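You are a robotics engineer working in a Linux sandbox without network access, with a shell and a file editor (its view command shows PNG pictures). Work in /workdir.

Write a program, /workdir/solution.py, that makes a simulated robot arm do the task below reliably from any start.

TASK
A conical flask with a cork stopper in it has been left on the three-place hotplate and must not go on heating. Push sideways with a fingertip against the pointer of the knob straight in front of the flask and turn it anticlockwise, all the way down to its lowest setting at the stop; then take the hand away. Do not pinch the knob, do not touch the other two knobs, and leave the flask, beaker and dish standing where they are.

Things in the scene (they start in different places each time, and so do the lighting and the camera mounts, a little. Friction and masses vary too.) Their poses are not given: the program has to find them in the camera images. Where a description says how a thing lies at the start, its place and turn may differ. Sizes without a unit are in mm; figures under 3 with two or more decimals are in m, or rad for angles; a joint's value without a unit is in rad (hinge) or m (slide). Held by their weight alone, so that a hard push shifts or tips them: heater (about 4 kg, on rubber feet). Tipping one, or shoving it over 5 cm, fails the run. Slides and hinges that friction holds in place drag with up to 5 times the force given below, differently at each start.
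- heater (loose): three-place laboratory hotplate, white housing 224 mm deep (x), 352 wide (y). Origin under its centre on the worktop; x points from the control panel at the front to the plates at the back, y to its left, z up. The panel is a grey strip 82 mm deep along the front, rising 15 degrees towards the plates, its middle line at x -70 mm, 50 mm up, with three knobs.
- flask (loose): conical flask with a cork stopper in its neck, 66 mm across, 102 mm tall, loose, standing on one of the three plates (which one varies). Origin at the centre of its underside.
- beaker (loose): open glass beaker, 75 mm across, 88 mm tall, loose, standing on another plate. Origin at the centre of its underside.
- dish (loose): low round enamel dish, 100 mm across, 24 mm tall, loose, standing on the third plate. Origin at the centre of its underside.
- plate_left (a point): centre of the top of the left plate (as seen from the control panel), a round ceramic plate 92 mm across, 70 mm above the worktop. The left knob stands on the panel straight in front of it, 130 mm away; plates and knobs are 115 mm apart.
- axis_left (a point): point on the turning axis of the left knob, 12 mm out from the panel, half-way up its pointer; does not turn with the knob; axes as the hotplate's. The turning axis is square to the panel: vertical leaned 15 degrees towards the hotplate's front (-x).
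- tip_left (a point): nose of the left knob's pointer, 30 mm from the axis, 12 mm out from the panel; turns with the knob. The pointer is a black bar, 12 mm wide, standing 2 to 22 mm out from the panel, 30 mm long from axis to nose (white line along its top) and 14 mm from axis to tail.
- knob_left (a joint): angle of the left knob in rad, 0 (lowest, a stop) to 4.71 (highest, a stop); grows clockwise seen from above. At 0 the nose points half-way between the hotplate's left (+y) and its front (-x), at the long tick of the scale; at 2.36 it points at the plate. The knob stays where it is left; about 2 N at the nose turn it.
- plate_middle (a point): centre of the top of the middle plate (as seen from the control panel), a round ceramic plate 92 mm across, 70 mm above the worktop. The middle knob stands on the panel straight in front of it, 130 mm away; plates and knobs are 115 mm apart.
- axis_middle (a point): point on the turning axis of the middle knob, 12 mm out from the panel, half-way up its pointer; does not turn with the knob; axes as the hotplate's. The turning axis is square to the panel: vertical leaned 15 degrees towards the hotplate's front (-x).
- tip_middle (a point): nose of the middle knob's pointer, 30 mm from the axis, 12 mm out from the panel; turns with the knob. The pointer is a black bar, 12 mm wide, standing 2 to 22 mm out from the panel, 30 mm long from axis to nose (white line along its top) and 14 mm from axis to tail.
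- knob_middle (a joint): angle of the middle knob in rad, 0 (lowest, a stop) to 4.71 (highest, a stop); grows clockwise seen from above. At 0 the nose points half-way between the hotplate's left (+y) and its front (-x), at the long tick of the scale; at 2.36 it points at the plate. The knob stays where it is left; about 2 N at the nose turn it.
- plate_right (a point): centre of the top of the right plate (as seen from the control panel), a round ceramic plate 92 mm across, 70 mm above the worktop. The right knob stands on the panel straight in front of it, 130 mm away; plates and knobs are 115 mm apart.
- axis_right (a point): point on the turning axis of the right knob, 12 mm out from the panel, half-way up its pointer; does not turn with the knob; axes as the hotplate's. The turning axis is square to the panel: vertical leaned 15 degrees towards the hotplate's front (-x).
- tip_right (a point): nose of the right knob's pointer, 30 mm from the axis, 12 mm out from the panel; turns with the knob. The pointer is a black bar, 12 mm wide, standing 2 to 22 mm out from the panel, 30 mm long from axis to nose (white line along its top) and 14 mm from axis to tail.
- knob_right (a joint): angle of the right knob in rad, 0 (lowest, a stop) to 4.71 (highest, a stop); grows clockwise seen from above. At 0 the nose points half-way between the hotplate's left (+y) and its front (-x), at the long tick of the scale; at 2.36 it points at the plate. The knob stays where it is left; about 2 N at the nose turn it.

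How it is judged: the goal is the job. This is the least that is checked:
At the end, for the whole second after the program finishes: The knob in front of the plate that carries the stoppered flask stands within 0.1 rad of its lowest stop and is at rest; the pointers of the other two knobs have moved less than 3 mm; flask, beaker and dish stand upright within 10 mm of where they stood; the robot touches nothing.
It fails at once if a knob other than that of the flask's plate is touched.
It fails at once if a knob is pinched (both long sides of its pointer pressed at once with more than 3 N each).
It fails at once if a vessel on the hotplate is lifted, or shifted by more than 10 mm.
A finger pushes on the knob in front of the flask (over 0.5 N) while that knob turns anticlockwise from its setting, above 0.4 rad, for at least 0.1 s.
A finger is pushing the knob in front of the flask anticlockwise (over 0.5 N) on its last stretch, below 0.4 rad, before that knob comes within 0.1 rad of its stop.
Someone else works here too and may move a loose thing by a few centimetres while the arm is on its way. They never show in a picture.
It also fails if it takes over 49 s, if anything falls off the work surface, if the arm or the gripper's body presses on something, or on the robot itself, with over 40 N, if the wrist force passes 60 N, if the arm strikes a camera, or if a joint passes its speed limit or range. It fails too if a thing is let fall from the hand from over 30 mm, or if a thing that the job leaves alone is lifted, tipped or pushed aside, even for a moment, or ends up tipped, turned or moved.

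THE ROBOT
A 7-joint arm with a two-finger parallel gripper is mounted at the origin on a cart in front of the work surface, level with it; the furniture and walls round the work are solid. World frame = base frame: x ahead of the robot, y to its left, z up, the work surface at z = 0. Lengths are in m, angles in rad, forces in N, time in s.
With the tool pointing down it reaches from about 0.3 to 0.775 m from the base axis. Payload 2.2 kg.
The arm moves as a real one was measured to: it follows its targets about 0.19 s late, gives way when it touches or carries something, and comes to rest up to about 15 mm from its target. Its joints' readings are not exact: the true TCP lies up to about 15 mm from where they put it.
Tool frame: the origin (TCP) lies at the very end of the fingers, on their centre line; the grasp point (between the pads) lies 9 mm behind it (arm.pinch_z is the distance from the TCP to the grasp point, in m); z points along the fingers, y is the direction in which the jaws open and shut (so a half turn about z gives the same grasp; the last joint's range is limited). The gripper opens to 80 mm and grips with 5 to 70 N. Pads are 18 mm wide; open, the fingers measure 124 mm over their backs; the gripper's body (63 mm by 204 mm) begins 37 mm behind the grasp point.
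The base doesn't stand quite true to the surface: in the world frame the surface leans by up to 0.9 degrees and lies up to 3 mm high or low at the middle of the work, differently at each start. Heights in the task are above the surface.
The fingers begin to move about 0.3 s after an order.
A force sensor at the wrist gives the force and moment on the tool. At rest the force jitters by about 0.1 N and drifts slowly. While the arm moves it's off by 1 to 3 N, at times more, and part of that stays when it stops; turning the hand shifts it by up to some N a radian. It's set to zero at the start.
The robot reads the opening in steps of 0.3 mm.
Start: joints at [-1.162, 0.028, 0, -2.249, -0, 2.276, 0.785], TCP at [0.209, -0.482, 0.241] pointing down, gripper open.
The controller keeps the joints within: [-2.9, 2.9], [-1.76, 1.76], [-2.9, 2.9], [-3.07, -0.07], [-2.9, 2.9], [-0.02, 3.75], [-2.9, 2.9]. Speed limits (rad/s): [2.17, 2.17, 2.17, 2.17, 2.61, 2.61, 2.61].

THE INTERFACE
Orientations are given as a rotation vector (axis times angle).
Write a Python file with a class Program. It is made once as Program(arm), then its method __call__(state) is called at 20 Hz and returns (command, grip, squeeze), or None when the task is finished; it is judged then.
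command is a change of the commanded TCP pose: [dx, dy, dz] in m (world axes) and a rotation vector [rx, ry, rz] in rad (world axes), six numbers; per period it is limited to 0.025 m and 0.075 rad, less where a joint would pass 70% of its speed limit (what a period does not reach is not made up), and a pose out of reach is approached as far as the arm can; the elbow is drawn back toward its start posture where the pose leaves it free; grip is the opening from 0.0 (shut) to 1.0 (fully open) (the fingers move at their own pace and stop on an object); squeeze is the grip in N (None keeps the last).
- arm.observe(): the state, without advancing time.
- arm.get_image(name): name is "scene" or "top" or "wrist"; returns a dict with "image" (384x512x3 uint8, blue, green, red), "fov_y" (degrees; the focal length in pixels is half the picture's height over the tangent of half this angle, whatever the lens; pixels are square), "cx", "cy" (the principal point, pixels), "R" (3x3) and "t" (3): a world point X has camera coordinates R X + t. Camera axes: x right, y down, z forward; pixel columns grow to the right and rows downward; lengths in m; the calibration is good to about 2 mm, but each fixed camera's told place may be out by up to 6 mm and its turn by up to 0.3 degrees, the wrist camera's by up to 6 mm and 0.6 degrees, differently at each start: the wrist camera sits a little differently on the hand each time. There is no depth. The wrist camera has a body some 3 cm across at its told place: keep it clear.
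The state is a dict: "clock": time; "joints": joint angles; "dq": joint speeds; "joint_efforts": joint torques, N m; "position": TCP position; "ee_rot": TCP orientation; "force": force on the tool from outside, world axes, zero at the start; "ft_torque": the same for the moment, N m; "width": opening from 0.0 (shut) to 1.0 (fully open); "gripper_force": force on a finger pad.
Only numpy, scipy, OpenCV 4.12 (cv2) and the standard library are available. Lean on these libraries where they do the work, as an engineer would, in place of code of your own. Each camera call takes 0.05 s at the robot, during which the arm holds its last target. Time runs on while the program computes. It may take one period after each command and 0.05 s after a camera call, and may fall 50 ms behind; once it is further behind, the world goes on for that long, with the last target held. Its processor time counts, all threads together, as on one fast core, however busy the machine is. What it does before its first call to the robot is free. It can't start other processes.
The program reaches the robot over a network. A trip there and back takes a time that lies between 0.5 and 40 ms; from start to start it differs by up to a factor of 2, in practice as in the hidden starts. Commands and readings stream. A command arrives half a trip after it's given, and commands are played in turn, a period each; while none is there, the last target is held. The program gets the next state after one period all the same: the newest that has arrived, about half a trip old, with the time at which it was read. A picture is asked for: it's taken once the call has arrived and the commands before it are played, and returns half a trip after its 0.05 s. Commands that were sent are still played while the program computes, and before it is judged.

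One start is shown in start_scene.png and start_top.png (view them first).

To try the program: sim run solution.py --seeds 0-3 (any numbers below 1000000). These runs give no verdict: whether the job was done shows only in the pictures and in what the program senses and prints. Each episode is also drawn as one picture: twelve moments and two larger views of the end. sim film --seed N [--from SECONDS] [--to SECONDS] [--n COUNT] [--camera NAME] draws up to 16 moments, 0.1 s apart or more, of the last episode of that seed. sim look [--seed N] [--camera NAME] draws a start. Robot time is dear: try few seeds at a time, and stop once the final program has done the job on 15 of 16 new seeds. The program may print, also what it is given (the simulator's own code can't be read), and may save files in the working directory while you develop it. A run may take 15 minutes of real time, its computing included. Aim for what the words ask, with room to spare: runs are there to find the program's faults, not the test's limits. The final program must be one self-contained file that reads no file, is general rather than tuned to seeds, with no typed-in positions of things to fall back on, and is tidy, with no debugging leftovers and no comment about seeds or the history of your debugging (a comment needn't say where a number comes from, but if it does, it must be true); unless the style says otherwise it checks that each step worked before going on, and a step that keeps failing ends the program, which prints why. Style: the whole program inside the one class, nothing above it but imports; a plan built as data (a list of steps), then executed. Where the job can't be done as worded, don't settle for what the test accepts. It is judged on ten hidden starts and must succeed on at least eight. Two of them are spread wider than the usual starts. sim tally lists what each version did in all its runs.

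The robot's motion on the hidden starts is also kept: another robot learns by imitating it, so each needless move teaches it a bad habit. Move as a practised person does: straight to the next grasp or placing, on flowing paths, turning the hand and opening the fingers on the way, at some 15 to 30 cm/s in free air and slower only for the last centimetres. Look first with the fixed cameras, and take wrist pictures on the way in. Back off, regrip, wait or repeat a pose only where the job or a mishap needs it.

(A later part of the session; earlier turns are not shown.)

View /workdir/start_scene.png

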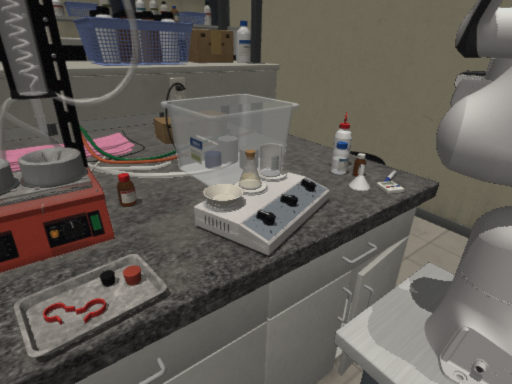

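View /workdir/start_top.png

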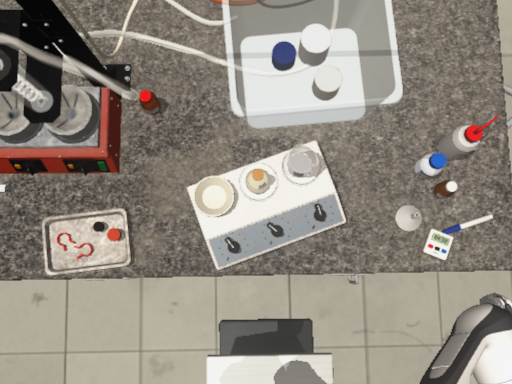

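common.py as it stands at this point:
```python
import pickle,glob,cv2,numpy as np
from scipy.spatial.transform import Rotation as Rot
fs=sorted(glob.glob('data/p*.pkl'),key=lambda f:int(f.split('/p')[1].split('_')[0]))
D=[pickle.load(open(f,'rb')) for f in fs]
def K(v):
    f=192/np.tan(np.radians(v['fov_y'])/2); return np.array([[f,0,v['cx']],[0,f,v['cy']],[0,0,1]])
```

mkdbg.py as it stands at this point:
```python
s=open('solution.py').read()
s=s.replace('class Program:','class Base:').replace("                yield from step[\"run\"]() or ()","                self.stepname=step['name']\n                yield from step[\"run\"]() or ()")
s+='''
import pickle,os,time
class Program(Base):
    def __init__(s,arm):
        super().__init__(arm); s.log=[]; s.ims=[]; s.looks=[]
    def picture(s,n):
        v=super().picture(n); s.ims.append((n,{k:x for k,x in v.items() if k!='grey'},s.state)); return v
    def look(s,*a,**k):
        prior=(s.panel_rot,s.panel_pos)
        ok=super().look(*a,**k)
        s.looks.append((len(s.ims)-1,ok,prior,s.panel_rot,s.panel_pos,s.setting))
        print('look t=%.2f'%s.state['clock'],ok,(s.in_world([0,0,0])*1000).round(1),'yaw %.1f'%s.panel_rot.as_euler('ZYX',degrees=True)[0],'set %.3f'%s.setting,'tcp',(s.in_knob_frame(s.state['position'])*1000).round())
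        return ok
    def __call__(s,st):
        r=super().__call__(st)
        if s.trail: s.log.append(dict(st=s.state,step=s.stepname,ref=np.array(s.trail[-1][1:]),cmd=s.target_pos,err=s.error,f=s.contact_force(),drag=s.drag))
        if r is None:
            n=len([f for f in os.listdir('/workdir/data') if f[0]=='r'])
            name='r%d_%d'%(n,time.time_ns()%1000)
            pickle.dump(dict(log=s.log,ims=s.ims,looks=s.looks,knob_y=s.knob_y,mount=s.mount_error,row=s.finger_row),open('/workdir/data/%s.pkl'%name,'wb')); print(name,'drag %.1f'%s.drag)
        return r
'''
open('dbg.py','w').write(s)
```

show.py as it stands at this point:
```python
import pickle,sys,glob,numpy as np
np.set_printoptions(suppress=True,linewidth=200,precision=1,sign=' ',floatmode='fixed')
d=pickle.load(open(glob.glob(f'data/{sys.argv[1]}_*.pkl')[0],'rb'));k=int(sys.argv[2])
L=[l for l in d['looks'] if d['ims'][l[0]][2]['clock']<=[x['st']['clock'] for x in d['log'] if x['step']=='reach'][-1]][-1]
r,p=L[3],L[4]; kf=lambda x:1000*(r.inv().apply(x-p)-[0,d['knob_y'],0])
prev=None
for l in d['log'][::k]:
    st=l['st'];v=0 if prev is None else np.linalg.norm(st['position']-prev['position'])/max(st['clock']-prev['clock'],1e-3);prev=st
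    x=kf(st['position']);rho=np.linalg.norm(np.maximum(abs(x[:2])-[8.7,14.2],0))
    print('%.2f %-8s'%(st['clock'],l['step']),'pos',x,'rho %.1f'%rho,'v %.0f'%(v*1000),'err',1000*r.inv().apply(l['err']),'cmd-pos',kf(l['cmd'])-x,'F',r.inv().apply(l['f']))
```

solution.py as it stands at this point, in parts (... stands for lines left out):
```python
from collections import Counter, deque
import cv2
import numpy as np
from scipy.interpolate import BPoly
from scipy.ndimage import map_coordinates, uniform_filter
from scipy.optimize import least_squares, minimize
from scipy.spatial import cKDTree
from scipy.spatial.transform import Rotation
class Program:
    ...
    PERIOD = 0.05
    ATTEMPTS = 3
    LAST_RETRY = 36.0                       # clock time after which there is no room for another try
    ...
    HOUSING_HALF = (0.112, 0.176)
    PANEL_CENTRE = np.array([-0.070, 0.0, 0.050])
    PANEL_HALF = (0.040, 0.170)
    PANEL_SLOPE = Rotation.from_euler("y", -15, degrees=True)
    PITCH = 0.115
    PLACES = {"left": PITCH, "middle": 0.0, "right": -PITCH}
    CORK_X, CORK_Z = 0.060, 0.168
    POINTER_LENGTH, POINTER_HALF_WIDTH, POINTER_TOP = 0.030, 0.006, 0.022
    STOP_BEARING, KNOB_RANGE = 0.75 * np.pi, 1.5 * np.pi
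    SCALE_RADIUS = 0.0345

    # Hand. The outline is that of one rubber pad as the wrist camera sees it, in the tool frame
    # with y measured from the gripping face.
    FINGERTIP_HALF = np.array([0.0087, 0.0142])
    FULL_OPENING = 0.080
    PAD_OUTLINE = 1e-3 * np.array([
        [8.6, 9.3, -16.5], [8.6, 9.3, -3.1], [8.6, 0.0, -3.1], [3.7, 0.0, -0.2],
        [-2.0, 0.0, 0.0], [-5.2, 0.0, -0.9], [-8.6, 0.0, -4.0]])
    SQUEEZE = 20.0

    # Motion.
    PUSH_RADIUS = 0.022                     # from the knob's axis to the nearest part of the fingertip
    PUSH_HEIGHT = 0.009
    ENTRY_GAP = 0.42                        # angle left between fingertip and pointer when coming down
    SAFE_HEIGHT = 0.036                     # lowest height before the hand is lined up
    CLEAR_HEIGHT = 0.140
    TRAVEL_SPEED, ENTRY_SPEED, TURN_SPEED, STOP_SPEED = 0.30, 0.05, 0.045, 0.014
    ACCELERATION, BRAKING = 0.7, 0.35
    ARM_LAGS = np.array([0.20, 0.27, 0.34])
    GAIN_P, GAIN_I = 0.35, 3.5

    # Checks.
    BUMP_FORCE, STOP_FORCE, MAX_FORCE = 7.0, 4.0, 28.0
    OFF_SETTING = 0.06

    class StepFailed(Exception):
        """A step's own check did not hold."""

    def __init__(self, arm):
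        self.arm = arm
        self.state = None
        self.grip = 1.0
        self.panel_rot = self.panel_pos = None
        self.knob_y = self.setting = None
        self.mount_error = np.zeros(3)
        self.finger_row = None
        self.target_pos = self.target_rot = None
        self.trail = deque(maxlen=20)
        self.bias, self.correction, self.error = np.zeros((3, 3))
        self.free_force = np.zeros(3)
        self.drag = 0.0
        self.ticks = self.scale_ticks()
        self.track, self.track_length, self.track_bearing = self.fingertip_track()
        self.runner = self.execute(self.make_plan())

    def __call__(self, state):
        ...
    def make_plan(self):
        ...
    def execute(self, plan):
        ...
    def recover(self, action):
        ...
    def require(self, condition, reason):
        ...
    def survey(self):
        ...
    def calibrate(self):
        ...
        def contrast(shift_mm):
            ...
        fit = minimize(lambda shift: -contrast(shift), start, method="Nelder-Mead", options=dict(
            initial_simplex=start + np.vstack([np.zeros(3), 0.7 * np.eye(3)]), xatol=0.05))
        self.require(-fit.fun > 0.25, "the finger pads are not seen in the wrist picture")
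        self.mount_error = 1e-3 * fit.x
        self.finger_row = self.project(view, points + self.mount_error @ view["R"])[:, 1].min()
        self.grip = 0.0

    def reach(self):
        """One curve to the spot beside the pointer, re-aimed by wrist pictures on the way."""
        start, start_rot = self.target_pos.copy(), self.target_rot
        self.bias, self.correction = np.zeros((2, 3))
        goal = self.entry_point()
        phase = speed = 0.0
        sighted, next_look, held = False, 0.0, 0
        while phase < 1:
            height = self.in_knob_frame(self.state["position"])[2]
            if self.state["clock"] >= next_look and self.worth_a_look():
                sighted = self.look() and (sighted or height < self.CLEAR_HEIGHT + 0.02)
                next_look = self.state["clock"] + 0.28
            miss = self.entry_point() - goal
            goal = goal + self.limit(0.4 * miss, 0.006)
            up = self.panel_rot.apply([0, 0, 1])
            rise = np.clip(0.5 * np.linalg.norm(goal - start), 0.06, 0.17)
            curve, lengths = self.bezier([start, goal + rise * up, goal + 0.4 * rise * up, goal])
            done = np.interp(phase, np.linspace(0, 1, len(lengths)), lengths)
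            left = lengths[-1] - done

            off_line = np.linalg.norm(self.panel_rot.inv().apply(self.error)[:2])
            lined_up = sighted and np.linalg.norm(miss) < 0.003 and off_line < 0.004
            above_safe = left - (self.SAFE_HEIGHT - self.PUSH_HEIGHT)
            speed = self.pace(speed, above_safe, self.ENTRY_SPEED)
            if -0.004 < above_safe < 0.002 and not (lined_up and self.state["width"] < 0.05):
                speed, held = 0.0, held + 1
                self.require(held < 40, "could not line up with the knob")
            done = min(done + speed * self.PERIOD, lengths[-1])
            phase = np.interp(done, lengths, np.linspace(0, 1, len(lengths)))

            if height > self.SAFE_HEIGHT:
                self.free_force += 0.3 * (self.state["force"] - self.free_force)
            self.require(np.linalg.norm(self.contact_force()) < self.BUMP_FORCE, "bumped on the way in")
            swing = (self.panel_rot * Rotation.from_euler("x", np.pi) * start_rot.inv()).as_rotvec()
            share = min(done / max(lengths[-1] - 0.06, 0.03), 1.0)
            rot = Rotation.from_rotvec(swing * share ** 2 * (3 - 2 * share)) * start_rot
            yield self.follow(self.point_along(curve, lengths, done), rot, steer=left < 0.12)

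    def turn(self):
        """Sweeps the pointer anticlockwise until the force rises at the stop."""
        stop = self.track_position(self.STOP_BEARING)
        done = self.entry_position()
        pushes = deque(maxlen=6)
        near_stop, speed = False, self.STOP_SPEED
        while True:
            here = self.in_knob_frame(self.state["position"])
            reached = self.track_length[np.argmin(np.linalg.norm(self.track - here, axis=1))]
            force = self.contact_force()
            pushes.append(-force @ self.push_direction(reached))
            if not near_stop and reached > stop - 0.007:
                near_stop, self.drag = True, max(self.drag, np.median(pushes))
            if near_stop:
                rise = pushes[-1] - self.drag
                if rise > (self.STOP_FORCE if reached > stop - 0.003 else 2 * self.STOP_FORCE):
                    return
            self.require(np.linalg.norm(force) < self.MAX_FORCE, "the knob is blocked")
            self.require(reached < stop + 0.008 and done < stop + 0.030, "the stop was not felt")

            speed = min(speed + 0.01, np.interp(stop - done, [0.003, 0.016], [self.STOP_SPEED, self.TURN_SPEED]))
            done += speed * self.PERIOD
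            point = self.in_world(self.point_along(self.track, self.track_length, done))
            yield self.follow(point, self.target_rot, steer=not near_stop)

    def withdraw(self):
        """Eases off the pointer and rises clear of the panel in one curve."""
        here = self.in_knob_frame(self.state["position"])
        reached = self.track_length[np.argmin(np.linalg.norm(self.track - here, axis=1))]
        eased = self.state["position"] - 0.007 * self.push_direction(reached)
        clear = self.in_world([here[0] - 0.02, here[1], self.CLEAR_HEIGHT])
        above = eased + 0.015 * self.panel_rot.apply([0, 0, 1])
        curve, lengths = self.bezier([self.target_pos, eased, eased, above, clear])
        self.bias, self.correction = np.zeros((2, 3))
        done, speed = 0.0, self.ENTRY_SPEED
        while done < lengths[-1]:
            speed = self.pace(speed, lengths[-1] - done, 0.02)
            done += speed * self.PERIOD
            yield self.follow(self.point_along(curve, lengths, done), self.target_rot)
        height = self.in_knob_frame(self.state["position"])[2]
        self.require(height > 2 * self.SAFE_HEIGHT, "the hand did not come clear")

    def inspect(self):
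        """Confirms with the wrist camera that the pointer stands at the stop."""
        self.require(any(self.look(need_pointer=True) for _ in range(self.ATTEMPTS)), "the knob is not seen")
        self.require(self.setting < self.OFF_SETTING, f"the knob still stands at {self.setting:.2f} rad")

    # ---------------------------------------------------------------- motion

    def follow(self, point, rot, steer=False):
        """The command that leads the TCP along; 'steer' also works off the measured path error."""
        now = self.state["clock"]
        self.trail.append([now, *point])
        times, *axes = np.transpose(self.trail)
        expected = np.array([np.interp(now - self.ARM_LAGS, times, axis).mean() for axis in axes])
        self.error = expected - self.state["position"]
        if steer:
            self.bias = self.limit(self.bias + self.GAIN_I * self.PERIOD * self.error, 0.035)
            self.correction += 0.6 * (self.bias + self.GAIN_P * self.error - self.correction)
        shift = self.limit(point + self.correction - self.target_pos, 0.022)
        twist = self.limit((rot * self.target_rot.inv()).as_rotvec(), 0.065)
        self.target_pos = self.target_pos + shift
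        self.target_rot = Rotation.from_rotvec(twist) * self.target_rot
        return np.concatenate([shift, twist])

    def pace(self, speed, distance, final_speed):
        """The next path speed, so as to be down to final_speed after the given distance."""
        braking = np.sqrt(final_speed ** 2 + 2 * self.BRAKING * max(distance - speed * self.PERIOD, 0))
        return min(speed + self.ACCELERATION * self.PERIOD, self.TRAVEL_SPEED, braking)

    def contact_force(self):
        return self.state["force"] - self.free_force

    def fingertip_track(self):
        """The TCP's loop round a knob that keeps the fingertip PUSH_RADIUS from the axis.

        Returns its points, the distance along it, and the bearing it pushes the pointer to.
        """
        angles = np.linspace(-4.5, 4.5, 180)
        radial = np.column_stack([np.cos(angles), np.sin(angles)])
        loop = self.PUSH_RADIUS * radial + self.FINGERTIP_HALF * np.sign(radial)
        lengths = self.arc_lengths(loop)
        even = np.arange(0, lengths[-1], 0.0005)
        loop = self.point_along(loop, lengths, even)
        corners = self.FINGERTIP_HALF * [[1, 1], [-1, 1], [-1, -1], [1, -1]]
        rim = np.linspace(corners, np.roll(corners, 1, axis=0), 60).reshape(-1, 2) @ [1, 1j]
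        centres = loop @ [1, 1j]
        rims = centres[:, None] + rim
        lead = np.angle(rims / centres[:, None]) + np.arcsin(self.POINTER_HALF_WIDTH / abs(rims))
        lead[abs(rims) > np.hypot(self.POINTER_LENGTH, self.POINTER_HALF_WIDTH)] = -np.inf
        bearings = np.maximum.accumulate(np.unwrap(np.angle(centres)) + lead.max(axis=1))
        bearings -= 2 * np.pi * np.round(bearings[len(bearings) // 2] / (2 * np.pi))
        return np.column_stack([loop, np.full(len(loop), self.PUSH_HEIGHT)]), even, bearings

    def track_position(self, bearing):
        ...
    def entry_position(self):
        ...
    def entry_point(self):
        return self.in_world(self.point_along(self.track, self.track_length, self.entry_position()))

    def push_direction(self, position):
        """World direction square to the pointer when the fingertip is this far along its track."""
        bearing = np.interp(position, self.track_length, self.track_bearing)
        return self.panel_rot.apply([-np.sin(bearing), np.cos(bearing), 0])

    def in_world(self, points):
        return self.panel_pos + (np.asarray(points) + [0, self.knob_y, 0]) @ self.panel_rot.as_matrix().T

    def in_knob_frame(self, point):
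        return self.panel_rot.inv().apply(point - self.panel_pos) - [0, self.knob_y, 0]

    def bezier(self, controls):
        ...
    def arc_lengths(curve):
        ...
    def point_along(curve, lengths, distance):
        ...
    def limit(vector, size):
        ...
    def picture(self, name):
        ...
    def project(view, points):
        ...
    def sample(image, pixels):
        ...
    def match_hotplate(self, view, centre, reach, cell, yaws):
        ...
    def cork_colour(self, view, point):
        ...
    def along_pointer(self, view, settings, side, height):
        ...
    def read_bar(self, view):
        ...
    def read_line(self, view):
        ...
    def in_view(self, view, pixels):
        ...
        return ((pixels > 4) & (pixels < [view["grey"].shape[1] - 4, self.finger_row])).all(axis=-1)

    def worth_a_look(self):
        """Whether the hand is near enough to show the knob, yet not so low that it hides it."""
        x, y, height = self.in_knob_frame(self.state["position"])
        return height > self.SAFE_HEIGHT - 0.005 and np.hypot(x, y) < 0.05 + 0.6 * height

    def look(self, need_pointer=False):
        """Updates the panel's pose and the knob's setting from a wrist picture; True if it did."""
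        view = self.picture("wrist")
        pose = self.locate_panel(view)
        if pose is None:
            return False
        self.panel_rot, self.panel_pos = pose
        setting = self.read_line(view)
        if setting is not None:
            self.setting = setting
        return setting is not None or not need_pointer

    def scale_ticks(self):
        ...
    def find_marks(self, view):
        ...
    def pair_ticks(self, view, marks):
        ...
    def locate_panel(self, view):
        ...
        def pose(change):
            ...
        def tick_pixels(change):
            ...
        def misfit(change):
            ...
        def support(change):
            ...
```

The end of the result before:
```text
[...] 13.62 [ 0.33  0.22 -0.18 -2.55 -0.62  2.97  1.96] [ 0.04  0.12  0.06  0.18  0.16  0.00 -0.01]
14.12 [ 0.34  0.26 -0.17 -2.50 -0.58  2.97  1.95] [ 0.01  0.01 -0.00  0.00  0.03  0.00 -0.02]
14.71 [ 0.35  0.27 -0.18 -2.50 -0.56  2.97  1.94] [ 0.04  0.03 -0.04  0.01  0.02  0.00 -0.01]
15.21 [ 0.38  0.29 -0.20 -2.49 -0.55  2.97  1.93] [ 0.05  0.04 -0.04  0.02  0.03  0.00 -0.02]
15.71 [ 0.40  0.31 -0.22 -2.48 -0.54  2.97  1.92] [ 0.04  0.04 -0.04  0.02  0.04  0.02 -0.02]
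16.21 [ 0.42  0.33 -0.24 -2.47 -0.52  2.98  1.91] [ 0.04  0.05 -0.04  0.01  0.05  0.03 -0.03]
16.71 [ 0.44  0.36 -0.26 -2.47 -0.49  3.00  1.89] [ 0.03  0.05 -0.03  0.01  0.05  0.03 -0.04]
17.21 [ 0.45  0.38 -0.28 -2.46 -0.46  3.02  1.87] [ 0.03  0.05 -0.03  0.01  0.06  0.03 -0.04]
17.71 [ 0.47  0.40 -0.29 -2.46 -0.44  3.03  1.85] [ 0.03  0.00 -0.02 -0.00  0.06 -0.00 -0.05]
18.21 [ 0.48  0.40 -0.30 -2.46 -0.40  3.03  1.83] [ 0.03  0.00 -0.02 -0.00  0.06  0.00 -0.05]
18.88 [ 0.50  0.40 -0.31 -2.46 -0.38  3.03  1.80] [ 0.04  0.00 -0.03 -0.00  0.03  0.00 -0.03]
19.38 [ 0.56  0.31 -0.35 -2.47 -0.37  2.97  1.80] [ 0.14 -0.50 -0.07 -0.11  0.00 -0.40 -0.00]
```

```bash
cd /workdir; cat > t10.py <<'E'
import numpy as np
from scipy.spatial.transform import Rotation as Rot
S=Rot.from_euler('y',-15,degrees=True)
g=np.array(np.meshgrid(np.linspace(-31.5,31.5,15),np.linspace(-102,102,50),np.linspace(46,110,14))).reshape(3,-1).T
def clr(P,r0=0):
    W=S.apply(P)+[0,0,50];z=W[:,2]
    rf=np.interp(z,[70,80,140,172],[33,33,14,13]);f=np.hypot(np.maximum(np.hypot(W[:,0]-130,W[:,1])-rf,0),np.maximum(z-172,0))
    b=np.hypot(np.maximum(np.hypot(W[:,0]-130,abs(W[:,1])-115)-41,0),np.maximum(z-158,0))
    return round(f.min()-r0),round(b.min()-r0)
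for ph in range(-90,136,15):
    y=np.interp(ph,[-60,-20,60,135],[-45,-25,5,69]);c=np.exp(1j*np.radians(ph))*(23-6j)+np.exp(1j*np.radians(y))*(8.7-14.2j)
    R=Rot.from_euler('z',y,degrees=True);t=np.array([c.real,c.imag,10])
    print(ph,round(y),np.round(c,1),'body',clr(R.apply(g)+t),'cam',clr(R.apply([[72.5,4,93.5]])+t,15),'hub',round(23.8*np.cos(np.radians(ph-y-14.6)),1))
E
python3 t10.py
cat > t11.py <<'E'
from common import *
from solution import Program
class Arm:
    def get_image(s,n): return s.d[n]
    def observe(s): return s.d['state']
import io,contextlib
for d in D:
    a=Arm();a.d=d;p=Program(a);p.state=d['state']
    with contextlib.redirect_stdout(io.StringIO()): p.survey()
    v=p.picture('top');hd=p.panel_rot*p.PANEL_SLOPE.inv(); o=p.panel_pos-hd.apply(p.PANEL_CENTRE)
    G=np.array(np.meshgrid(np.arange(-.03,.03,.001),np.arange(-.03,.03,.001),[0])).reshape(3,-1).T
    px=p.project(v,o+hd.apply(G+[.06,p.knob_y,.17]));im=v['image'].astype(np.float32);s=p.sample((im[...,2]-im[...,0])/(im[...,2]+20),px)
    print((G[s>.42].mean(0)*1000).round(1), (2*np.sqrt((s>.42).sum()/np.pi)).round())
E
python3 t11.py
```

```text
-90 -45 (-9.9-39.2j) body (45, 77) cam (116, 61) hub 12.0
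-75 -45 (-3.7-40j) body (40, 73) cam (111, 56) hub 16.9
-60 -45 (2.4-39.1j) body (35, 68) cam (106, 50) hub 20.7
-45 -38 (10.3-37.1j) body (39, 61) cam (90, 41) hub 22.1
-30 -30 (17.4-33.3j) body (47, 51) cam (74, 37) hub 23.0
-15 -23 (23.1-28.2j) body (53, 42) cam (59, 39) hub 23.6
0 -18 (27-22.2j) body (57, 36) cam (47, 44) hub 23.8
15 -12 (29.4-15.5j) body (60, 35) cam (37, 53) hub 23.3
30 -6 (30-8.8j) body (63, 38) cam (31, 64) hub 22.1
45 -1 (29.1-2.3j) body (66, 45) cam (31, 74) hub 20.4
60 5 (26.6+3.5j) body (67, 41) cam (35, 64) hub 18.1
75 18 (24.4+9.8j) body (62, 31) cam (49, 50) hub 17.5
90 31 (20.7+15.2j) body (52, 35) cam (68, 44) hub 16.9
105 43 (15.9+19.4j) body (35, 45) cam (90, 47) hub 16.2
120 56 (10.3+22.2j) body (21, 47) cam (111, 59) hub 15.6
135 69 (4.4+23.5j) body (24, 53) cam (132, 77) hub 14.8
[2.2 2.2 0. ] 26.0
[ 0.1 -1.2  0. ] 27.0
[-0.5 -0.9  0. ] 26.0
[-2.2  0.6  0. ] 26.0
[ 2.8 -0.8  0. ] 26.0
[-1.2  0.6  0. ] 26.0
[ 2.9 -1.5  0. ] 25.0
[-3.  -2.2  0. ] 26.0
[-1.5  0.2  0. ] 26.0
[3.  2.6 0. ] 26.0
[1.4 2.8 0. ] 26.0
[1.8 0.1 0. ] 26.0
```

```bash
cd /workdir; python3 - <<'E'
import re
s=open('solution.py').read()
def between(a,b,new):
    global s
    i=s.index(a); j=s.index(b,i); s=s[:i]+new+s[j:]
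between('    # Motion.\n','    class StepFailed','''    # Motion. One corner of the fingertip pushes one spot on the pointer. The hand turns part of
    # the way along, which keeps the finger's side off the knob's hub and its body off the flask.
    PUSH_SPOT = 0.023 - POINTER_HALF_WIDTH * 1j
    PUSH_HEIGHT = 0.010
    HAND_YAW = np.radians([[-60, -20, 60, 135], [-45, -25, 5, 67]])    # pointer bearing, hand bearing
    ENTRY_GAP = 0.42                        # angle left between fingertip and pointer when coming down
    SAFE_HEIGHT = 0.036                     # lowest height before the hand is lined up
    CLEAR_HEIGHT = 0.140
    TRAVEL_SPEED, ENTRY_SPEED, TURN_SPEED, STOP_SPEED = 0.28, 0.05, 0.035, 0.018
    ACCELERATION, BRAKING = 0.7, 0.22
    ARM_LAGS = np.array([0.15, 0.22, 0.29])  # the arm moves like the mean of its targets this long ago

    # Checks.
    BUMP_FORCE, STOP_FORCE, MAX_FORCE = 7.0, 3.5, 28.0
    OFF_SETTING = 0.06

''')
s=s.replace("    FINGERTIP_HALF = np.array([0.0087, 0.0142])\n","    PUSH_CORNER = -0.0087 + 0.0142j         # of the shut fingertips: ahead of the TCP + j * left of it\n    HAND_DOWN = Rotation.from_euler(\"x\", np.pi)\n")
s=s.replace("        self.trail = deque(maxlen=20)\n        self.bias, self.correction, self.error = np.zeros((3, 3))\n","        self.trail = deque(maxlen=24)\n        self.correction = np.zeros(3)\n")
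s=s.replace("        self.track, self.track_length, self.track_bearing = self.fingertip_track()\n","")
between('    def reach(self):','    def inspect(self):','''    def reach(self):
        """One curve to the spot beside the pointer, re-aimed by wrist pictures on the way."""
        start, start_rot = self.target_pos - self.correction, self.target_rot
        goal, _ = self.push_pose(self.entry_bearing())
        phase = speed = next_look = 0.0
        sighted, held = False, 0
        while phase < 1:
            height = self.in_knob_frame(self.state["position"])[2]
            if self.state["clock"] >= next_look and self.worth_a_look():
                sighted = self.look() and (sighted or height < self.CLEAR_HEIGHT + 0.02)
                next_look = self.state["clock"] + 0.33
            aim, aim_rot = self.push_pose(self.entry_bearing())
            goal = goal + self.limit(0.4 * (aim - goal), 0.006)
            rise = np.clip(0.5 * np.linalg.norm(goal - start), 0.06, 0.17) * self.panel_rot.apply([0, 0, 1])
            curve, lengths = self.bezier([start, goal + rise, goal + 0.4 * rise, goal])
            phases = np.linspace(0, 1, len(lengths))
            done = np.interp(phase, phases, lengths)
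            left = lengths[-1] - done

            off_line = np.linalg.norm(curve - self.state["position"], axis=1).min()
            lined_up = sighted and np.linalg.norm(aim - goal) < 0.003 and off_line < 0.005
            to_safe = left - (self.SAFE_HEIGHT - self.PUSH_HEIGHT)
            speed = self.pace(speed, to_safe, self.ENTRY_SPEED)
            if -0.004 < to_safe < 0.002 and not (lined_up and self.state["width"] < 0.05):
                speed, held = 0.0, held + 1
                self.require(held < 40, "could not line up with the knob")
            done = min(done + speed * self.PERIOD, lengths[-1])
            phase = np.interp(done, lengths, phases)

            if height > self.SAFE_HEIGHT:
                self.free_force += 0.3 * (self.state["force"] - self.free_force)
            self.require(np.linalg.norm(self.contact_force()) < self.BUMP_FORCE, "bumped on the way in")
            if left < 0.25:
                self.correction += np.interp(left, [0.08, 0.25], [0.4, 0]) * (self.shortfall() - self.correction)
            share = min(done / max(lengths[-1] - 0.06, 0.03), 1.0)
            swing = (aim_rot * start_rot.inv()).as_rotvec() * share ** 2 * (3 - 2 * share)
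            yield self.lead(self.point_along(curve, lengths, done), Rotation.from_rotvec(swing) * start_rot)

    def turn(self):
        """Sweeps the pointer anticlockwise until the finger stalls and the force rises at the stop.

        The arm is soft, so its target must run ahead of the fingertip. The target follows the arc
        only as far as the arm lags; the rest of its lead points straight along the push.
        """
        radius = abs(self.PUSH_SPOT)
        sent = reached = self.entry_bearing()
        settled = self.state["clock"] + self.ARM_LAGS[-1]
        pushes, bearings = deque(maxlen=6), deque(maxlen=5)
        near_stop, speed = False, self.STOP_SPEED
        while True:
            corner, height = self.push_corner()
            reached += np.angle(corner / (self.PUSH_SPOT * np.exp(1j * reached)))
            to_stop = self.STOP_BEARING - reached
            bearings.append(reached)
            pushes.append(-self.contact_force() @ self.push_direction(reached))
            if not near_stop and to_stop < 0.3:
                near_stop, self.drag = True, max(self.drag, np.median(pushes))
            if near_stop and np.ptp(bearings) < 0.03:
                if pushes[-1] - self.drag > self.STOP_FORCE * (1 if to_stop < 0.15 else 2):
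                    return
            self.require(np.linalg.norm(self.contact_force()) < self.MAX_FORCE, "the knob is blocked")
            self.require(to_stop > -0.35 and radius * (sent - reached) < 0.08, "the stop was not felt")

            if self.state["clock"] > settled and not near_stop:
                inward = corner * (radius / abs(corner) - 1)
                self.correction += 0.08 * self.panel_rot.apply([inward.real, inward.imag, self.PUSH_HEIGHT - height])
            speed = min(speed + 0.008, np.interp(to_stop, [0.3, 0.7], [self.STOP_SPEED, self.TURN_SPEED]))
            sent += speed * self.PERIOD / radius
            on_arc = min(sent, reached + speed * (self.ARM_LAGS.mean() + self.PERIOD) / radius, self.STOP_BEARING)
            point, rot = self.push_pose(on_arc)
            yield self.lead(point + radius * (sent - on_arc) * self.push_direction(on_arc), rot)

    def withdraw(self):
        """Eases off the pointer and rises clear of the panel in one curve."""
        corner, _ = self.push_corner()
        eased = self.state["position"] - 0.006 * self.push_direction(np.angle(corner / self.PUSH_SPOT))
        above = eased + 0.015 * self.panel_rot.apply([0, 0, 1])
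        clear = self.in_world([*self.in_knob_frame(eased)[:2], self.CLEAR_HEIGHT])
        curve, lengths = self.bezier([self.target_pos - self.correction, eased, eased, above, clear])
        done, speed = 0.0, self.ENTRY_SPEED
        while done < lengths[-1]:
            speed = self.pace(speed, lengths[-1] - done, self.ENTRY_SPEED)
            done += speed * self.PERIOD
            yield self.lead(self.point_along(curve, lengths, done), self.target_rot)
        height = self.in_knob_frame(self.state["position"])[2]
        self.require(height > 2 * self.SAFE_HEIGHT, "the hand did not come clear")

''')
between('    def follow(self','    def pace(self','''    def lead(self, point, rot):
        """The command that moves the arm's target to this pose, corrected for the arm's shortfall."""
        now = self.state["clock"]
        shift = self.limit(point + self.correction - self.target_pos, 0.022)
        twist = self.limit((rot * self.target_rot.inv()).as_rotvec(), 0.065)
        self.trail.append([max(now, self.trail[-1][0]) if self.trail else now, *self.target_pos])
        self.target_pos = self.target_pos + shift
        self.target_rot = Rotation.from_rotvec(twist) * self.target_rot
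        self.trail.append([now + self.PERIOD, *self.target_pos])
        return np.concatenate([shift, twist])

    def shortfall(self):
        """How far the TCP is from where the recent targets should have brought it."""
        if not self.trail:
            return self.correction
        trail = np.array(self.trail)
        expected = self.point_along(trail[:, 1:], trail[:, 0], self.state["clock"] - self.ARM_LAGS).mean(axis=0)
        return self.limit(expected - self.state["position"], 0.04)

''')
between('    def fingertip_track(self','    def in_world(self','''    def entry_bearing(self):
        return self.STOP_BEARING - self.setting - self.ENTRY_GAP

    def push_pose(self, bearing):
        """TCP position and rotation with the fingertip's corner against a pointer at this bearing."""
        yaw = np.interp(bearing, *self.HAND_YAW)
        spot = self.PUSH_SPOT * np.exp(1j * bearing) - self.PUSH_CORNER * np.exp(1j * yaw)
        return (self.in_world([spot.real, spot.imag, self.PUSH_HEIGHT]),
                self.panel_rot * Rotation.from_euler("z", yaw) * self.HAND_DOWN)

    def push_corner(self):
        """Where the pushing corner is in the knob's frame: x + j * y, and height."""
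        hand = Rotation.from_rotvec(self.state["ee_rot"]) * self.HAND_DOWN
        corner = self.state["position"] + hand.apply([self.PUSH_CORNER.real, self.PUSH_CORNER.imag, 0])
        x, y, height = self.in_knob_frame(corner)
        return complex(x, y), height

    def push_direction(self, bearing):
        return self.panel_rot.apply([-np.sin(bearing), np.cos(bearing), 0])

''')
open('solution.py','w').write(s)
m=open('mkdbg.py').read()
m=m.replace("ref=np.array(s.trail[-1][1:]),cmd=s.target_pos,err=s.error,","cmd=s.target_pos,err=s.correction.copy(),corner=s.push_corner(),rot=s.target_rot,")
open('mkdbg.py','w').write(m)
E
cat > show.py <<'E'
import pickle,sys,glob,numpy as np
from scipy.spatial.transform import Rotation as Rot
np.set_printoptions(suppress=True,linewidth=200,precision=1,sign=' ',floatmode='fixed')
d=pickle.load(open(glob.glob(f'data/{sys.argv[1]}_*.pkl')[0],'rb'));k=int(sys.argv[2]);t0=float(sys.argv[3]) if len(sys.argv)>3 else 0
L=[l for l in d['looks'] if d['ims'][l[0]][2]['clock']<=[x['st']['clock'] for x in d['log'] if x['step']=='reach'][-1]][-1]
r,p=L[3],L[4]; kf=lambda x:1000*(r.inv().apply(x-p)-[0,d['knob_y'],0])
prev=None
for l in d['log'][::k]:
    st=l['st'];v=0 if prev is None else np.linalg.norm(st['position']-prev['position'])/max(st['clock']-prev['clock'],1e-3);prev=st
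    if st['clock']<t0: continue
    x=kf(st['position']);c,h=l['corner'];b=np.angle(c)+np.arcsin(min(.006/abs(c),1));f=r.inv().apply(l['f']);fc=complex(*f[:2])*np.exp(-1j*b)
    print('%.2f %-8s'%(st['clock'],l['step']),x,'r %.1f h %.1f set %.2f'%(abs(c)*1e3,h*1e3,2.356-b),'v %.0f'%(v*1000),'corr',1000*r.inv().apply(l['err']),'F rad %.1f push %.1f z %.1f'%(fc.real,-fc.imag,f[2]),'dq %.1f'%abs(st['dq']).max(),'rot',np.degrees(r.inv().apply((l['rot']*Rot.from_rotvec(st['ee_rot']).inv()).as_rotvec())))
E
python3 mkdbg.py; sim run dbg.py --seeds 5; python3 show.py r1 2 1.8
```

```text
seed 5: ran (9.5 s)
  peaks (forces smoothed over 0.04 s; joint_speed as a share of its limit): {'wrist_N': 8.7, 'joint_speed': 0.66}
  printed:
    flask on the middle plate, its knob at about 2.2 rad
    look t=2.33 True [485.8  41.6  53.4] yaw -22.0 set 2.194 tcp [   5. -105.  131.]
    look t=2.77 True [486.2  41.9  53.3] yaw -22.0 set 2.194 tcp [ 18. -59.  94.]
    look t=3.20 True [485.8  41.2  52.8] yaw -22.0 set 2.194 tcp [ 25. -33.  49.]
    look t=8.18 True [488.5  40.9  54.8] yaw -22.1 set 0.013 tcp [ 19.  36. 121.]
    done: the knob stands at 0.01 rad
    r1_364 drag 3.4
seed 5 drawn, picture: /workdir/pics/film_15_5.png
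1 run
1.85 reach    [  12.7 -223.8  161.7] r 213.2 h 160.5 set 3.79 v 278 corr [-0.7 -0.2  0.4] F rad -0.1 push -0.4 z -0.7 dq 0.5 rot [ 0.4 -3.5  1.9]
1.95 reach    [  12.5 -197.0  158.3] r 186.4 h 157.3 set 3.78 v 270 corr [-1.7 -0.4  0.4] F rad 0.1 push 0.3 z 0.5 dq 0.5 rot [ 0.6 -2.9  1.6]
2.05 reach    [  12.1 -170.2  154.1] r 159.7 h 153.4 set 3.76 v 271 corr [-2.3 -0.5 -0.5] F rad -0.2 push -0.6 z 0.1 dq 0.6 rot [ 0.6 -2.2  1.3]
2.15 reach    [  11.2 -144.3  148.3] r 133.8 h 147.8 set 3.74 v 266 corr [-2.3 -0.5 -2.3] F rad -0.5 push 0.3 z 0.5 dq 0.7 rot [ 0.5 -1.6  1.0]
2.33 reach    [   6.0 -104.1  131.7] r 88.4 h 130.3 set 3.82 v 239 corr [-0.2  0.3 -4.4] F rad 0.3 push 0.6 z -0.3 dq 1.2 rot [ 1.4 -0.5  1.9]
2.43 reach    [  3.5 -86.4 121.2] r 70.6 h 119.8 set 3.83 v 207 corr [ 3.4  1.1 -6.2] F rad -0.4 push 0.4 z -0.7 dq 0.8 rot [ 1.6 -0.4  1.7]
2.53 reach    [  4.5 -76.5 113.2] r 60.8 h 111.8 set 3.80 v 128 corr [ 6.2  1.7 -6.8] F rad 0.5 push 0.1 z 0.2 dq 1.2 rot [ 1.6 -0.4  0.6]
2.63 reach    [ 10.0 -69.3 105.7] r 54.1 h 104.3 set 3.69 v 117 corr [ 7.4  3.4 -7.7] F rad 0.0 push 0.1 z 0.4 dq 1.6 rot [ 2.1 -0.1 -0.4]
2.82 reach    [ 21.1 -54.3  89.5] r 42.8 h 88.3 set 3.35 v 135 corr [  7.4   8.3 -12.5] F rad 0.1 push -0.7 z 0.3 dq 1.3 rot [ 2.4  0.4 -0.8]
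2.92 reach    [ 24.3 -48.3  79.4] r 39.0 h 78.4 set 3.19 v 122 corr [  6.4  10.5 -13.9] F rad 0.5 push -0.1 z -0.4 dq 0.9 rot [ 1.8  0.1 -0.6]
3.02 reach    [ 26.5 -43.5  69.3] r 36.5 h 68.4 set 3.06 v 114 corr [  4.9  12.0 -13.7] F rad 0.3 push 0.0 z 0.2 dq 1.0 rot [ 1.6  0.3 -0.5]
3.20 reach    [ 25.1 -32.6  48.6] r 27.8 h 48.3 set 2.76 v 128 corr [  4.3  12.5 -13.2] F rad 0.3 push -0.1 z 0.1 dq 0.5 rot [ 1.1 -0.2 -0.2]
3.30 reach    [ 23.0 -28.2  39.4] r 23.6 h 39.2 set 2.62 v 104 corr [  4.8  11.6 -11.7] F rad -0.3 push -0.0 z 0.2 dq 0.3 rot [ 1.0 -0.6 -0.2]
3.40 reach    [ 22.1 -25.8  33.7] r 21.7 h 33.5 set 2.52 v 63 corr [ 5.3 10.4 -9.5] F rad -0.3 push 0.1 z -0.5 dq 0.3 rot [ 0.9 -0.8 -0.2]
3.50 reach    [ 22.5 -25.7  29.8] r 22.1 h 29.6 set 2.51 v 39 corr [ 5.3  9.6 -8.0] F rad -0.2 push 0.3 z -0.7 dq 0.3 rot [ 0.9 -0.7 -0.2]
3.60 reach    [ 23.5 -26.8  26.8] r 23.4 h 26.6 set 2.55 v 33 corr [ 4.9  9.5 -7.6] F rad -0.5 push 0.2 z -0.2 dq 0.3 rot [ 0.9 -0.6 -0.2]
3.70 reach    [ 24.2 -28.0  24.0] r 24.6 h 23.8 set 2.60 v 31 corr [ 4.5  9.7 -7.7] F rad -0.0 push -0.0 z -0.1 dq 0.3 rot [ 0.9 -0.6 -0.2]
3.80 turn     [ 24.4 -28.7  20.8] r 25.1 h 20.5 set 2.62 v 33 corr [ 4.3  9.8 -7.8] F rad 0.2 push 0.5 z -0.1 dq 0.3 rot [ 0.9 -0.5  1.0]
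3.90 turn     [ 24.0 -28.8  16.8] r 24.8 h 16.6 set 2.63 v 40 corr [ 4.3  9.8 -7.8] F rad -0.4 push 0.2 z -0.5 dq 0.3 rot [ 0.9 -0.4  4.1]
4.00 turn     [ 23.4 -28.0  12.9] r 23.8 h 12.6 set 2.61 v 41 corr [ 4.3  9.8 -7.8] F rad 0.0 push 0.4 z -0.5 dq 0.2 rot [ 1.0 -0.5  7.0]
4.10 turn     [ 23.9 -24.8  10.7] r 22.5 h 10.4 set 2.47 v 39 corr [ 4.4  9.8 -7.9] F rad -0.4 push 0.4 z -0.1 dq 0.3 rot [ 1.0 -0.5  8.6]
4.20 turn     [ 25.6 -20.4  10.2] r 22.2 h 10.0 set 2.27 v 48 corr [ 4.7  9.7 -7.9] F rad -0.4 push 0.4 z -0.0 dq 0.4 rot [ 0.8 -0.3  9.1]
4.30 turn     [ 27.2 -17.1  10.2] r 22.6 h 10.0 set 2.14 v 37 corr [ 4.9  9.7 -7.9] F rad -2.1 push 3.1 z 1.5 dq 0.5 rot [ 0.7 -0.1  9.2]
4.40 turn     [ 28.2 -16.6  10.1] r 22.7 h 9.9 set 2.13 v 11 corr [ 5.0  9.7 -7.9] F rad -1.4 push 3.1 z 1.2 dq 0.6 rot [ 0.7 -0.0  7.9]
4.50 turn     [ 29.0 -15.2  10.2] r 22.7 h 10.0 set 2.08 v 16 corr [ 5.2  9.7 -7.9] F rad -1.9 push 3.5 z 0.4 dq 0.6 rot [ 0.7  0.0  5.7]
4.60 turn     [ 29.6 -13.2  10.1] r 22.7 h 10.0 set 2.01 v 21 corr [ 5.4  9.7 -7.9] F rad -1.8 push 4.1 z 1.2 dq 0.3 rot [ 0.6  0.1  4.9]
4.70 turn     [ 29.8 -10.8  10.2] r 22.7 h 10.0 set 1.91 v 24 corr [ 5.6  9.7 -7.9] F rad -1.7 push 4.5 z 0.6 dq 0.2 rot [ 0.7  0.2  5.5]
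4.80 turn     [29.7 -8.1 10.3] r 22.8 h 10.1 set 1.80 v 27 corr [ 5.7  9.8 -7.9] F rad -2.1 push 4.3 z -0.2 dq 0.3 rot [ 0.7  0.3  6.3]
4.90 turn     [29.3 -5.2 10.4] r 22.9 h 10.1 set 1.68 v 29 corr [ 5.8  9.8 -7.9] F rad -1.8 push 3.9 z -0.0 dq 0.3 rot [ 0.7  0.4  7.6]
5.00 turn     [28.7 -2.4 10.4] r 23.1 h 10.2 set 1.56 v 29 corr [ 5.9  9.9 -7.9] F rad -2.0 push 4.0 z -0.0 dq 0.3 rot [  0.8   0.5  11.1]
5.10 turn     [ 27.8   0.4  10.5] r 23.1 h 10.2 set 1.44 v 29 corr [ 6.0  9.9 -8.0] F rad -1.0 push 3.8 z -0.5 dq 0.5 rot [  0.8   0.6  14.1]
5.20 turn     [ 26.9   3.5  10.6] r 23.3 h 10.3 set 1.31 v 32 corr [ 6.1 10.0 -8.0] F rad -1.7 push 4.5 z -0.6 dq 0.8 rot [  0.7   0.6  16.2]
5.30 turn     [ 25.8   6.5  10.5] r 23.4 h 10.3 set 1.18 v 32 corr [ 6.1 10.0 -8.1] F rad -1.9 push 4.8 z -1.6 dq 0.9 rot [  0.6   0.6  17.2]
5.40 turn     [ 24.6   9.3  10.5] r 23.4 h 10.3 set 1.06 v 31 corr [ 6.2 10.1 -8.1] F rad -1.5 push 4.2 z -1.6 dq 0.9 rot [  0.5   0.6  17.4]
5.50 turn     [ 23.2  12.0  10.5] r 23.5 h 10.3 set 0.94 v 30 corr [ 6.2 10.1 -8.2] F rad -1.6 push 4.3 z -1.1 dq 0.9 rot [  0.4   0.5  17.4]
5.60 turn     [ 21.4  14.4  10.5] r 23.6 h 10.4 set 0.82 v 30 corr [ 6.2 10.2 -8.2] F rad -1.7 push 4.7 z -1.6 dq 0.9 rot [  0.4   0.5  17.3]
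5.70 turn     [ 19.7  16.5  10.5] r 23.6 h 10.3 set 0.72 v 27 corr [ 6.2 10.2 -8.3] F rad -1.9 push 4.4 z -0.9 dq 0.8 rot [  0.3   0.6  16.7]
5.80 turn     [ 18.1  18.3  10.5] r 23.5 h 10.3 set 0.62 v 24 corr [ 6.2 10.2 -8.3] F rad -1.9 push 3.9 z -0.1 dq 0.8 rot [  0.3   0.7  13.7]
5.90 turn     [ 16.7  19.9  10.5] r 23.4 h 10.3 set 0.54 v 21 corr [ 6.2 10.3 -8.4] F rad -1.2 push 3.6 z 0.3 dq 0.7 rot [  0.4   0.8  10.4]
6.00 turn     [ 15.3  20.9  10.4] r 23.4 h 10.2 set 0.48 v 17 corr [ 6.2 10.3 -8.4] F rad -1.2 push 3.8 z 1.5 dq 0.5 rot [ 0.4  0.9  7.9]
6.10 turn     [ 13.9  21.6  10.2] r 23.4 h 9.9 set 0.41 v 16 corr [ 6.2 10.4 -8.4] F rad -1.1 push 3.3 z 3.5 dq 0.3 rot [ 0.4  1.0  6.7]
6.20 turn     [ 12.4  22.0   9.9] r 23.4 h 9.6 set 0.35 v 16 corr [ 6.2 10.5 -8.4] F rad -1.3 push 3.2 z 4.1 dq 0.3 rot [ 0.3  1.1  6.1]
6.30 turn     [ 10.8  22.2   9.6] r 23.4 h 9.3 set 0.27 v 17 corr [ 6.2 10.5 -8.3] F rad -1.0 push 3.2 z 4.3 dq 0.3 rot [ 0.1  1.1  6.6]
6.40 turn     [  9.1  22.3   9.2] r 23.5 h 8.9 set 0.20 v 17 corr [ 6.2 10.5 -8.3] F rad -0.6 push 3.6 z 4.0 dq 0.3 rot [-0.0  1.1  8.4]
6.50 turn     [  7.5  22.3   8.9] r 23.5 h 8.6 set 0.13 v 17 corr [ 6.2 10.5 -8.3] F rad -0.8 push 4.1 z 4.2 dq 0.4 rot [-0.1  1.1  6.3]
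6.60 turn     [  6.0  22.3   8.8] r 23.5 h 8.5 set 0.06 v 15 corr [ 6.2 10.5 -8.3] F rad -0.1 push 3.7 z 3.9 dq 0.4 rot [-0.2  1.0  3.7]
6.70 turn     [  5.0  22.3   8.8] r 23.5 h 8.5 set 0.01 v 10 corr [ 6.2 10.5 -8.3] F rad -0.4 push 5.3 z 3.5 dq 0.1 rot [-0.3  1.1  2.2]
6.80 turn     [  4.9  22.4   8.9] r 23.5 h 8.5 set 0.01 v 2 corr [ 6.2 10.5 -8.3] F rad -0.5 push 5.7 z 3.0 dq 0.2 rot [-0.5  1.2  1.6]
6.90 turn     [  4.9  22.5   8.9] r 23.5 h 8.5 set 0.01 v 1 corr [ 6.2 10.5 -8.3] F rad -0.3 push 6.4 z 3.1 dq 0.2 rot [-0.6  1.3  1.4]
7.00 withdraw [  4.8  22.5   9.0] r 23.5 h 8.6 set 0.01 v 1 corr [ 6.2 10.5 -8.3] F rad -0.3 push 7.5 z 2.6 dq 0.2 rot [-0.7  1.4  1.2]
7.10 withdraw [  4.8  22.6   9.1] r 23.6 h 8.6 set 0.01 v 1 corr [ 6.2 10.5 -8.3] F rad -0.3 push 6.9 z 2.5 dq 0.1 rot [-0.8  1.5  1.1]
7.20 withdraw [  5.2  23.1   9.2] r 23.7 h 8.8 set 0.03 v 6 corr [ 6.2 10.5 -8.3] F rad 0.5 push 1.3 z 2.2 dq 0.3 rot [-0.8  1.5  0.8]
7.30 withdraw [  6.6  24.1   9.2] r 24.1 h 8.9 set 0.11 v 18 corr [ 6.2 10.5 -8.3] F rad -1.4 push -1.6 z -0.5 dq 0.7 rot [-0.7  1.1  0.8]
7.40 withdraw [  9.0  29.4  12.0] r 28.2 h 11.9 set 0.30 v 64 corr [ 6.2 10.5 -8.3] F rad -1.9 push -0.4 z -1.4 dq 0.9 rot [-0.6  0.4  0.7]
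7.50 withdraw [ 13.9  36.6  22.6] r 34.4 h 22.5 set 0.54 v 137 corr [ 6.2 10.5 -8.3] F rad -0.6 push 0.9 z -1.3 dq 0.8 rot [-0.7  0.2  0.7]
7.60 withdraw [ 19.6  41.6  39.4] r 39.5 h 39.3 set 0.71 v 185 corr [ 6.2 10.5 -8.3] F rad -0.6 push 0.2 z -0.9 dq 0.8 rot [-0.8  0.3  0.6]
7.70 withdraw [ 23.1  43.4  58.6] r 41.6 h 58.5 set 0.80 v 196 corr [ 6.2 10.5 -8.3] F rad -1.1 push 0.6 z -0.3 dq 0.7 rot [-0.7  0.5  0.6]
7.80 withdraw [ 24.1  43.1  77.0] r 41.5 h 76.8 set 0.83 v 184 corr [ 6.2 10.5 -8.3] F rad -0.6 push 0.3 z 0.6 dq 0.6 rot [-0.6  0.6  0.6]
7.90 withdraw [ 23.8  41.7  92.9] r 40.1 h 92.6 set 0.82 v 159 corr [ 6.2 10.5 -8.3] F rad -0.2 push 0.4 z 0.2 dq 0.5 rot [-0.5  0.7  0.5]
8.00 withdraw [  23.3   39.6  105.8] r 37.9 h 105.5 set 0.81 v 131 corr [ 6.2 10.5 -8.3] F rad -0.5 push 0.2 z -0.3 dq 0.4 rot [-0.4  0.8  0.5]
8.18 inspect  [  22.5   36.5  122.7] r 33.7 h 121.2 set 0.69 v 94 corr [ 6.2 10.5 -8.3] F rad -1.3 push 0.2 z 0.0 dq 0.2 rot [-0.3  0.8  0.5]
```

```bash
cd /workdir; python3 - <<'E'
s=open('solution.py').read()
s=s.replace('self.state["position"] - 0.006 * self.push','self.state["position"] - 0.003 * self.push')
open('solution.py','w').write(s)
m=open('mkdbg.py').read()
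m=m.replace("print(name,'drag %.1f'%s.drag)","""T=[l for l in s.log if l['step']=='turn'][7:] or s.log; R=[abs(l['corner'][0])*1e3 for l in T]; H=[l['corner'][1]*1e3 for l in T]; print(name,'drag %.1f r %.1f-%.1f h %.1f-%.1f'%(s.drag,min(R),max(R),min(H),max(H)),'corr',(T[0]['err']*1e3).round(),'turn %.1f-%.1f'%(T[0]['st']['clock']-.35,T[-1]['st']['clock']),'endset %.2f'%(2.356-np.angle(T[-1]['corner'][0]/s.PUSH_SPOT)),'q6 %.2f'%max(l['st']['joints'][5] for l in s.log))""")
m=m.replace("    def look(s","    def survey(s):\n        super().survey(); print('top',(s.in_world([0,0,0])*1000).round(1),'yaw %.1f'%s.panel_rot.as_euler('ZYX',degrees=True)[0])\n    def look(s")
open('mkdbg.py','w').write(m)
E
python3 mkdbg.py; sim run dbg.py --seeds 0-4
```

```text
seed 0: ran (8.72 s, 0.05 s of it while the program computed)
  peaks (forces smoothed over 0.04 s; joint_speed as a share of its limit): {'wrist_N': 14.03, 'joint_speed': 0.38}
  printed:
    flask on the middle plate, its knob at about 1.8 rad
    top [515.1 -55.7  50. ] yaw 3.0
    look t=1.86 True [512.3 -62.2  55.9] yaw 4.4 set 1.750 tcp [ -56. -123.  174.]
    look t=2.28 True [514.8 -61.2  56.6] yaw 4.5 set 1.702 tcp [-20. -67. 137.]
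    look t=2.71 True [516.2 -61.   56.9] yaw 4.5 set 1.702 tcp [ 15. -31.  89.]
    look t=3.14 True [516.7 -60.7  56.8] yaw 4.6 set 1.702 tcp [ 27. -20.  46.]
    look t=7.42 True [516.8 -61.8  57.6] yaw 4.5 set 0.016 tcp [ 14.  20. 128.]
    done: the knob stands at 0.02 rad
    r3_112 drag 7.1 r 24.2-26.6 h 7.8-8.6 corr [ 5. -0. -3.] turn 3.7-6.1 endset -0.00 q6 3.13
seed 1: ran (10.1 s)
  peaks (forces smoothed over 0.04 s; joint_speed as a share of its limit): {'wrist_N': 15.15, 'joint_speed': 0.67}
  printed:
    flask on the left plate, its knob at about 1.7 rad
    top [466.2 267.6  50. ] yaw -4.0
    look t=3.03 True [474.  259.3  55.2] yaw -2.7 set 1.650 tcp [ -12. -103.  128.]
    look t=3.47 True [475.4 257.7  54.4] yaw -2.7 set 1.581 tcp [ 21. -51. 100.]
    look t=3.90 True [476.2 257.2  54. ] yaw -2.8 set 1.581 tcp [ 25. -18.  48.]
    look t=8.78 True [478.2 257.6  57. ] yaw -2.9 set 0.011 tcp [ 14.  33. 125.]
    done: the knob stands at 0.01 rad
    r4_436 drag 10.7 r 22.8-25.1 h 8.9-9.9 corr [13. 21. -9.] turn 4.6-7.5 endset -0.01 q6 2.94
seed 2: ran (8.99 s)
  peaks (forces smoothed over 0.04 s; joint_speed as a share of its limit): {'wrist_N': 15.41, 'joint_speed': 0.55}
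  printed:
    flask on the middle plate, its knob at about 1.9 rad
    top [ 4.783e+02 -1.000e-01  5.000e+01] yaw 5.0
    look t=1.95 True [475.6  -8.2  50.7] yaw 5.6 set 1.822 tcp [ -36. -121.  168.]
    look t=2.38 True [477.9  -6.6  52.1] yaw 5.6 set 1.817 tcp [ -9. -65. 125.]
    look t=2.79 True [478.9  -5.6  52.8] yaw 5.6 set 1.819 tcp [ 19. -32.  79.]
    look t=3.21 True [478.8  -5.   52.9] yaw 5.6 set 1.819 tcp [ 27. -23.  41.]
    look t=7.68 True [480.3  -5.6  54.9] yaw 5.5 set 0.008 tcp [ 14.  24. 125.]
    done: the knob stands at 0.01 rad
    r5_288 drag 8.6 r 24.0-26.0 h 8.6-9.3 corr [ 4.  1. -3.] turn 3.7-6.4 endset -0.02 q6 3.24
seed 3: ran (7.87 s)
  peaks (forces smoothed over 0.04 s; joint_speed as a share of its limit): {'wrist_N': 13.06, 'joint_speed': 0.69}
  printed:
    flask on the right plate, its knob at about 1.7 rad
    top [ 431.  -246.8   50. ] yaw -1.0
    look t=1.06 True [ 424.9 -250.5   46.4] yaw -0.2 set 1.650 tcp [ -52. -129.  196.]
    look t=1.49 True [ 428.  -250.    48.4] yaw -0.1 set 1.690 tcp [-14. -64. 157.]
    look t=1.92 True [ 430.7 -249.2   49.5] yaw -0.0 set 1.687 tcp [  8. -28. 107.]
    look t=2.34 True [ 432.1 -248.9   50. ] yaw 0.1 set 1.697 tcp [ 24. -20.  57.]
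    look t=2.77 True [ 432.5 -248.9   49.9] yaw 0.2 set 1.697 tcp [ 29. -18.  31.]
    look t=6.56 True [ 431.7 -249.6   49.9] yaw 0.1 set 0.011 tcp [  9.  16. 118.]
    done: the knob stands at 0.01 rad
    r2_423 drag 7.2 r 25.6-30.0 h 7.2-8.5 corr [ 4. -2. -3.] turn 3.1-5.3 endset 0.02 q6 3.13
seed 4: ran (10.3 s)
  peaks (forces smoothed over 0.04 s; joint_speed as a share of its limit): {'wrist_N': 10.3, 'joint_speed': 0.66}
  printed:
    flask on the left plate, its knob at about 2.5 rad
    top [522.1 157.2  50. ] yaw -15.0
    look t=2.70 True [531.8 153.   57.2] yaw -13.3 set 2.523 tcp [ -16. -113.  124.]
    look t=3.12 True [532.8 151.5  56.7] yaw -13.3 set 2.521 tcp [ 13. -60.  87.]
    look t=3.53 True [533.1 151.2  56.4] yaw -13.2 set 2.521 tcp [ 13. -39.  45.]
    look t=8.85 False [533.1 151.2  56.4] yaw -13.2 set 2.521 tcp [ 24.  35. 122.]
    look t=8.92 False [533.1 151.2  56.4] yaw -13.2 set 2.521 tcp [ 24.  35. 127.]
    look t=8.99 True [535.9 149.7  59.3] yaw -13.4 set 0.023 tcp [ 20.  35. 128.]
    done: the knob stands at 0.02 rad
    r6_307 drag 5.9 r 21.5-22.9 h 9.8-10.5 corr [ 5.  5. -3.] turn 4.1-7.6 endset 0.05 q6 2.93
seed 0 drawn, picture: /workdir/pics/film_20_0.png
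seed 1 drawn, picture: /workdir/pics/film_20_1.png
seed 2 drawn, picture: /workdir/pics/film_20_2.png
seed 3 drawn, picture: /workdir/pics/film_20_3.png
seed 4 drawn, picture: /workdir/pics/film_20_4.png
5 run
```

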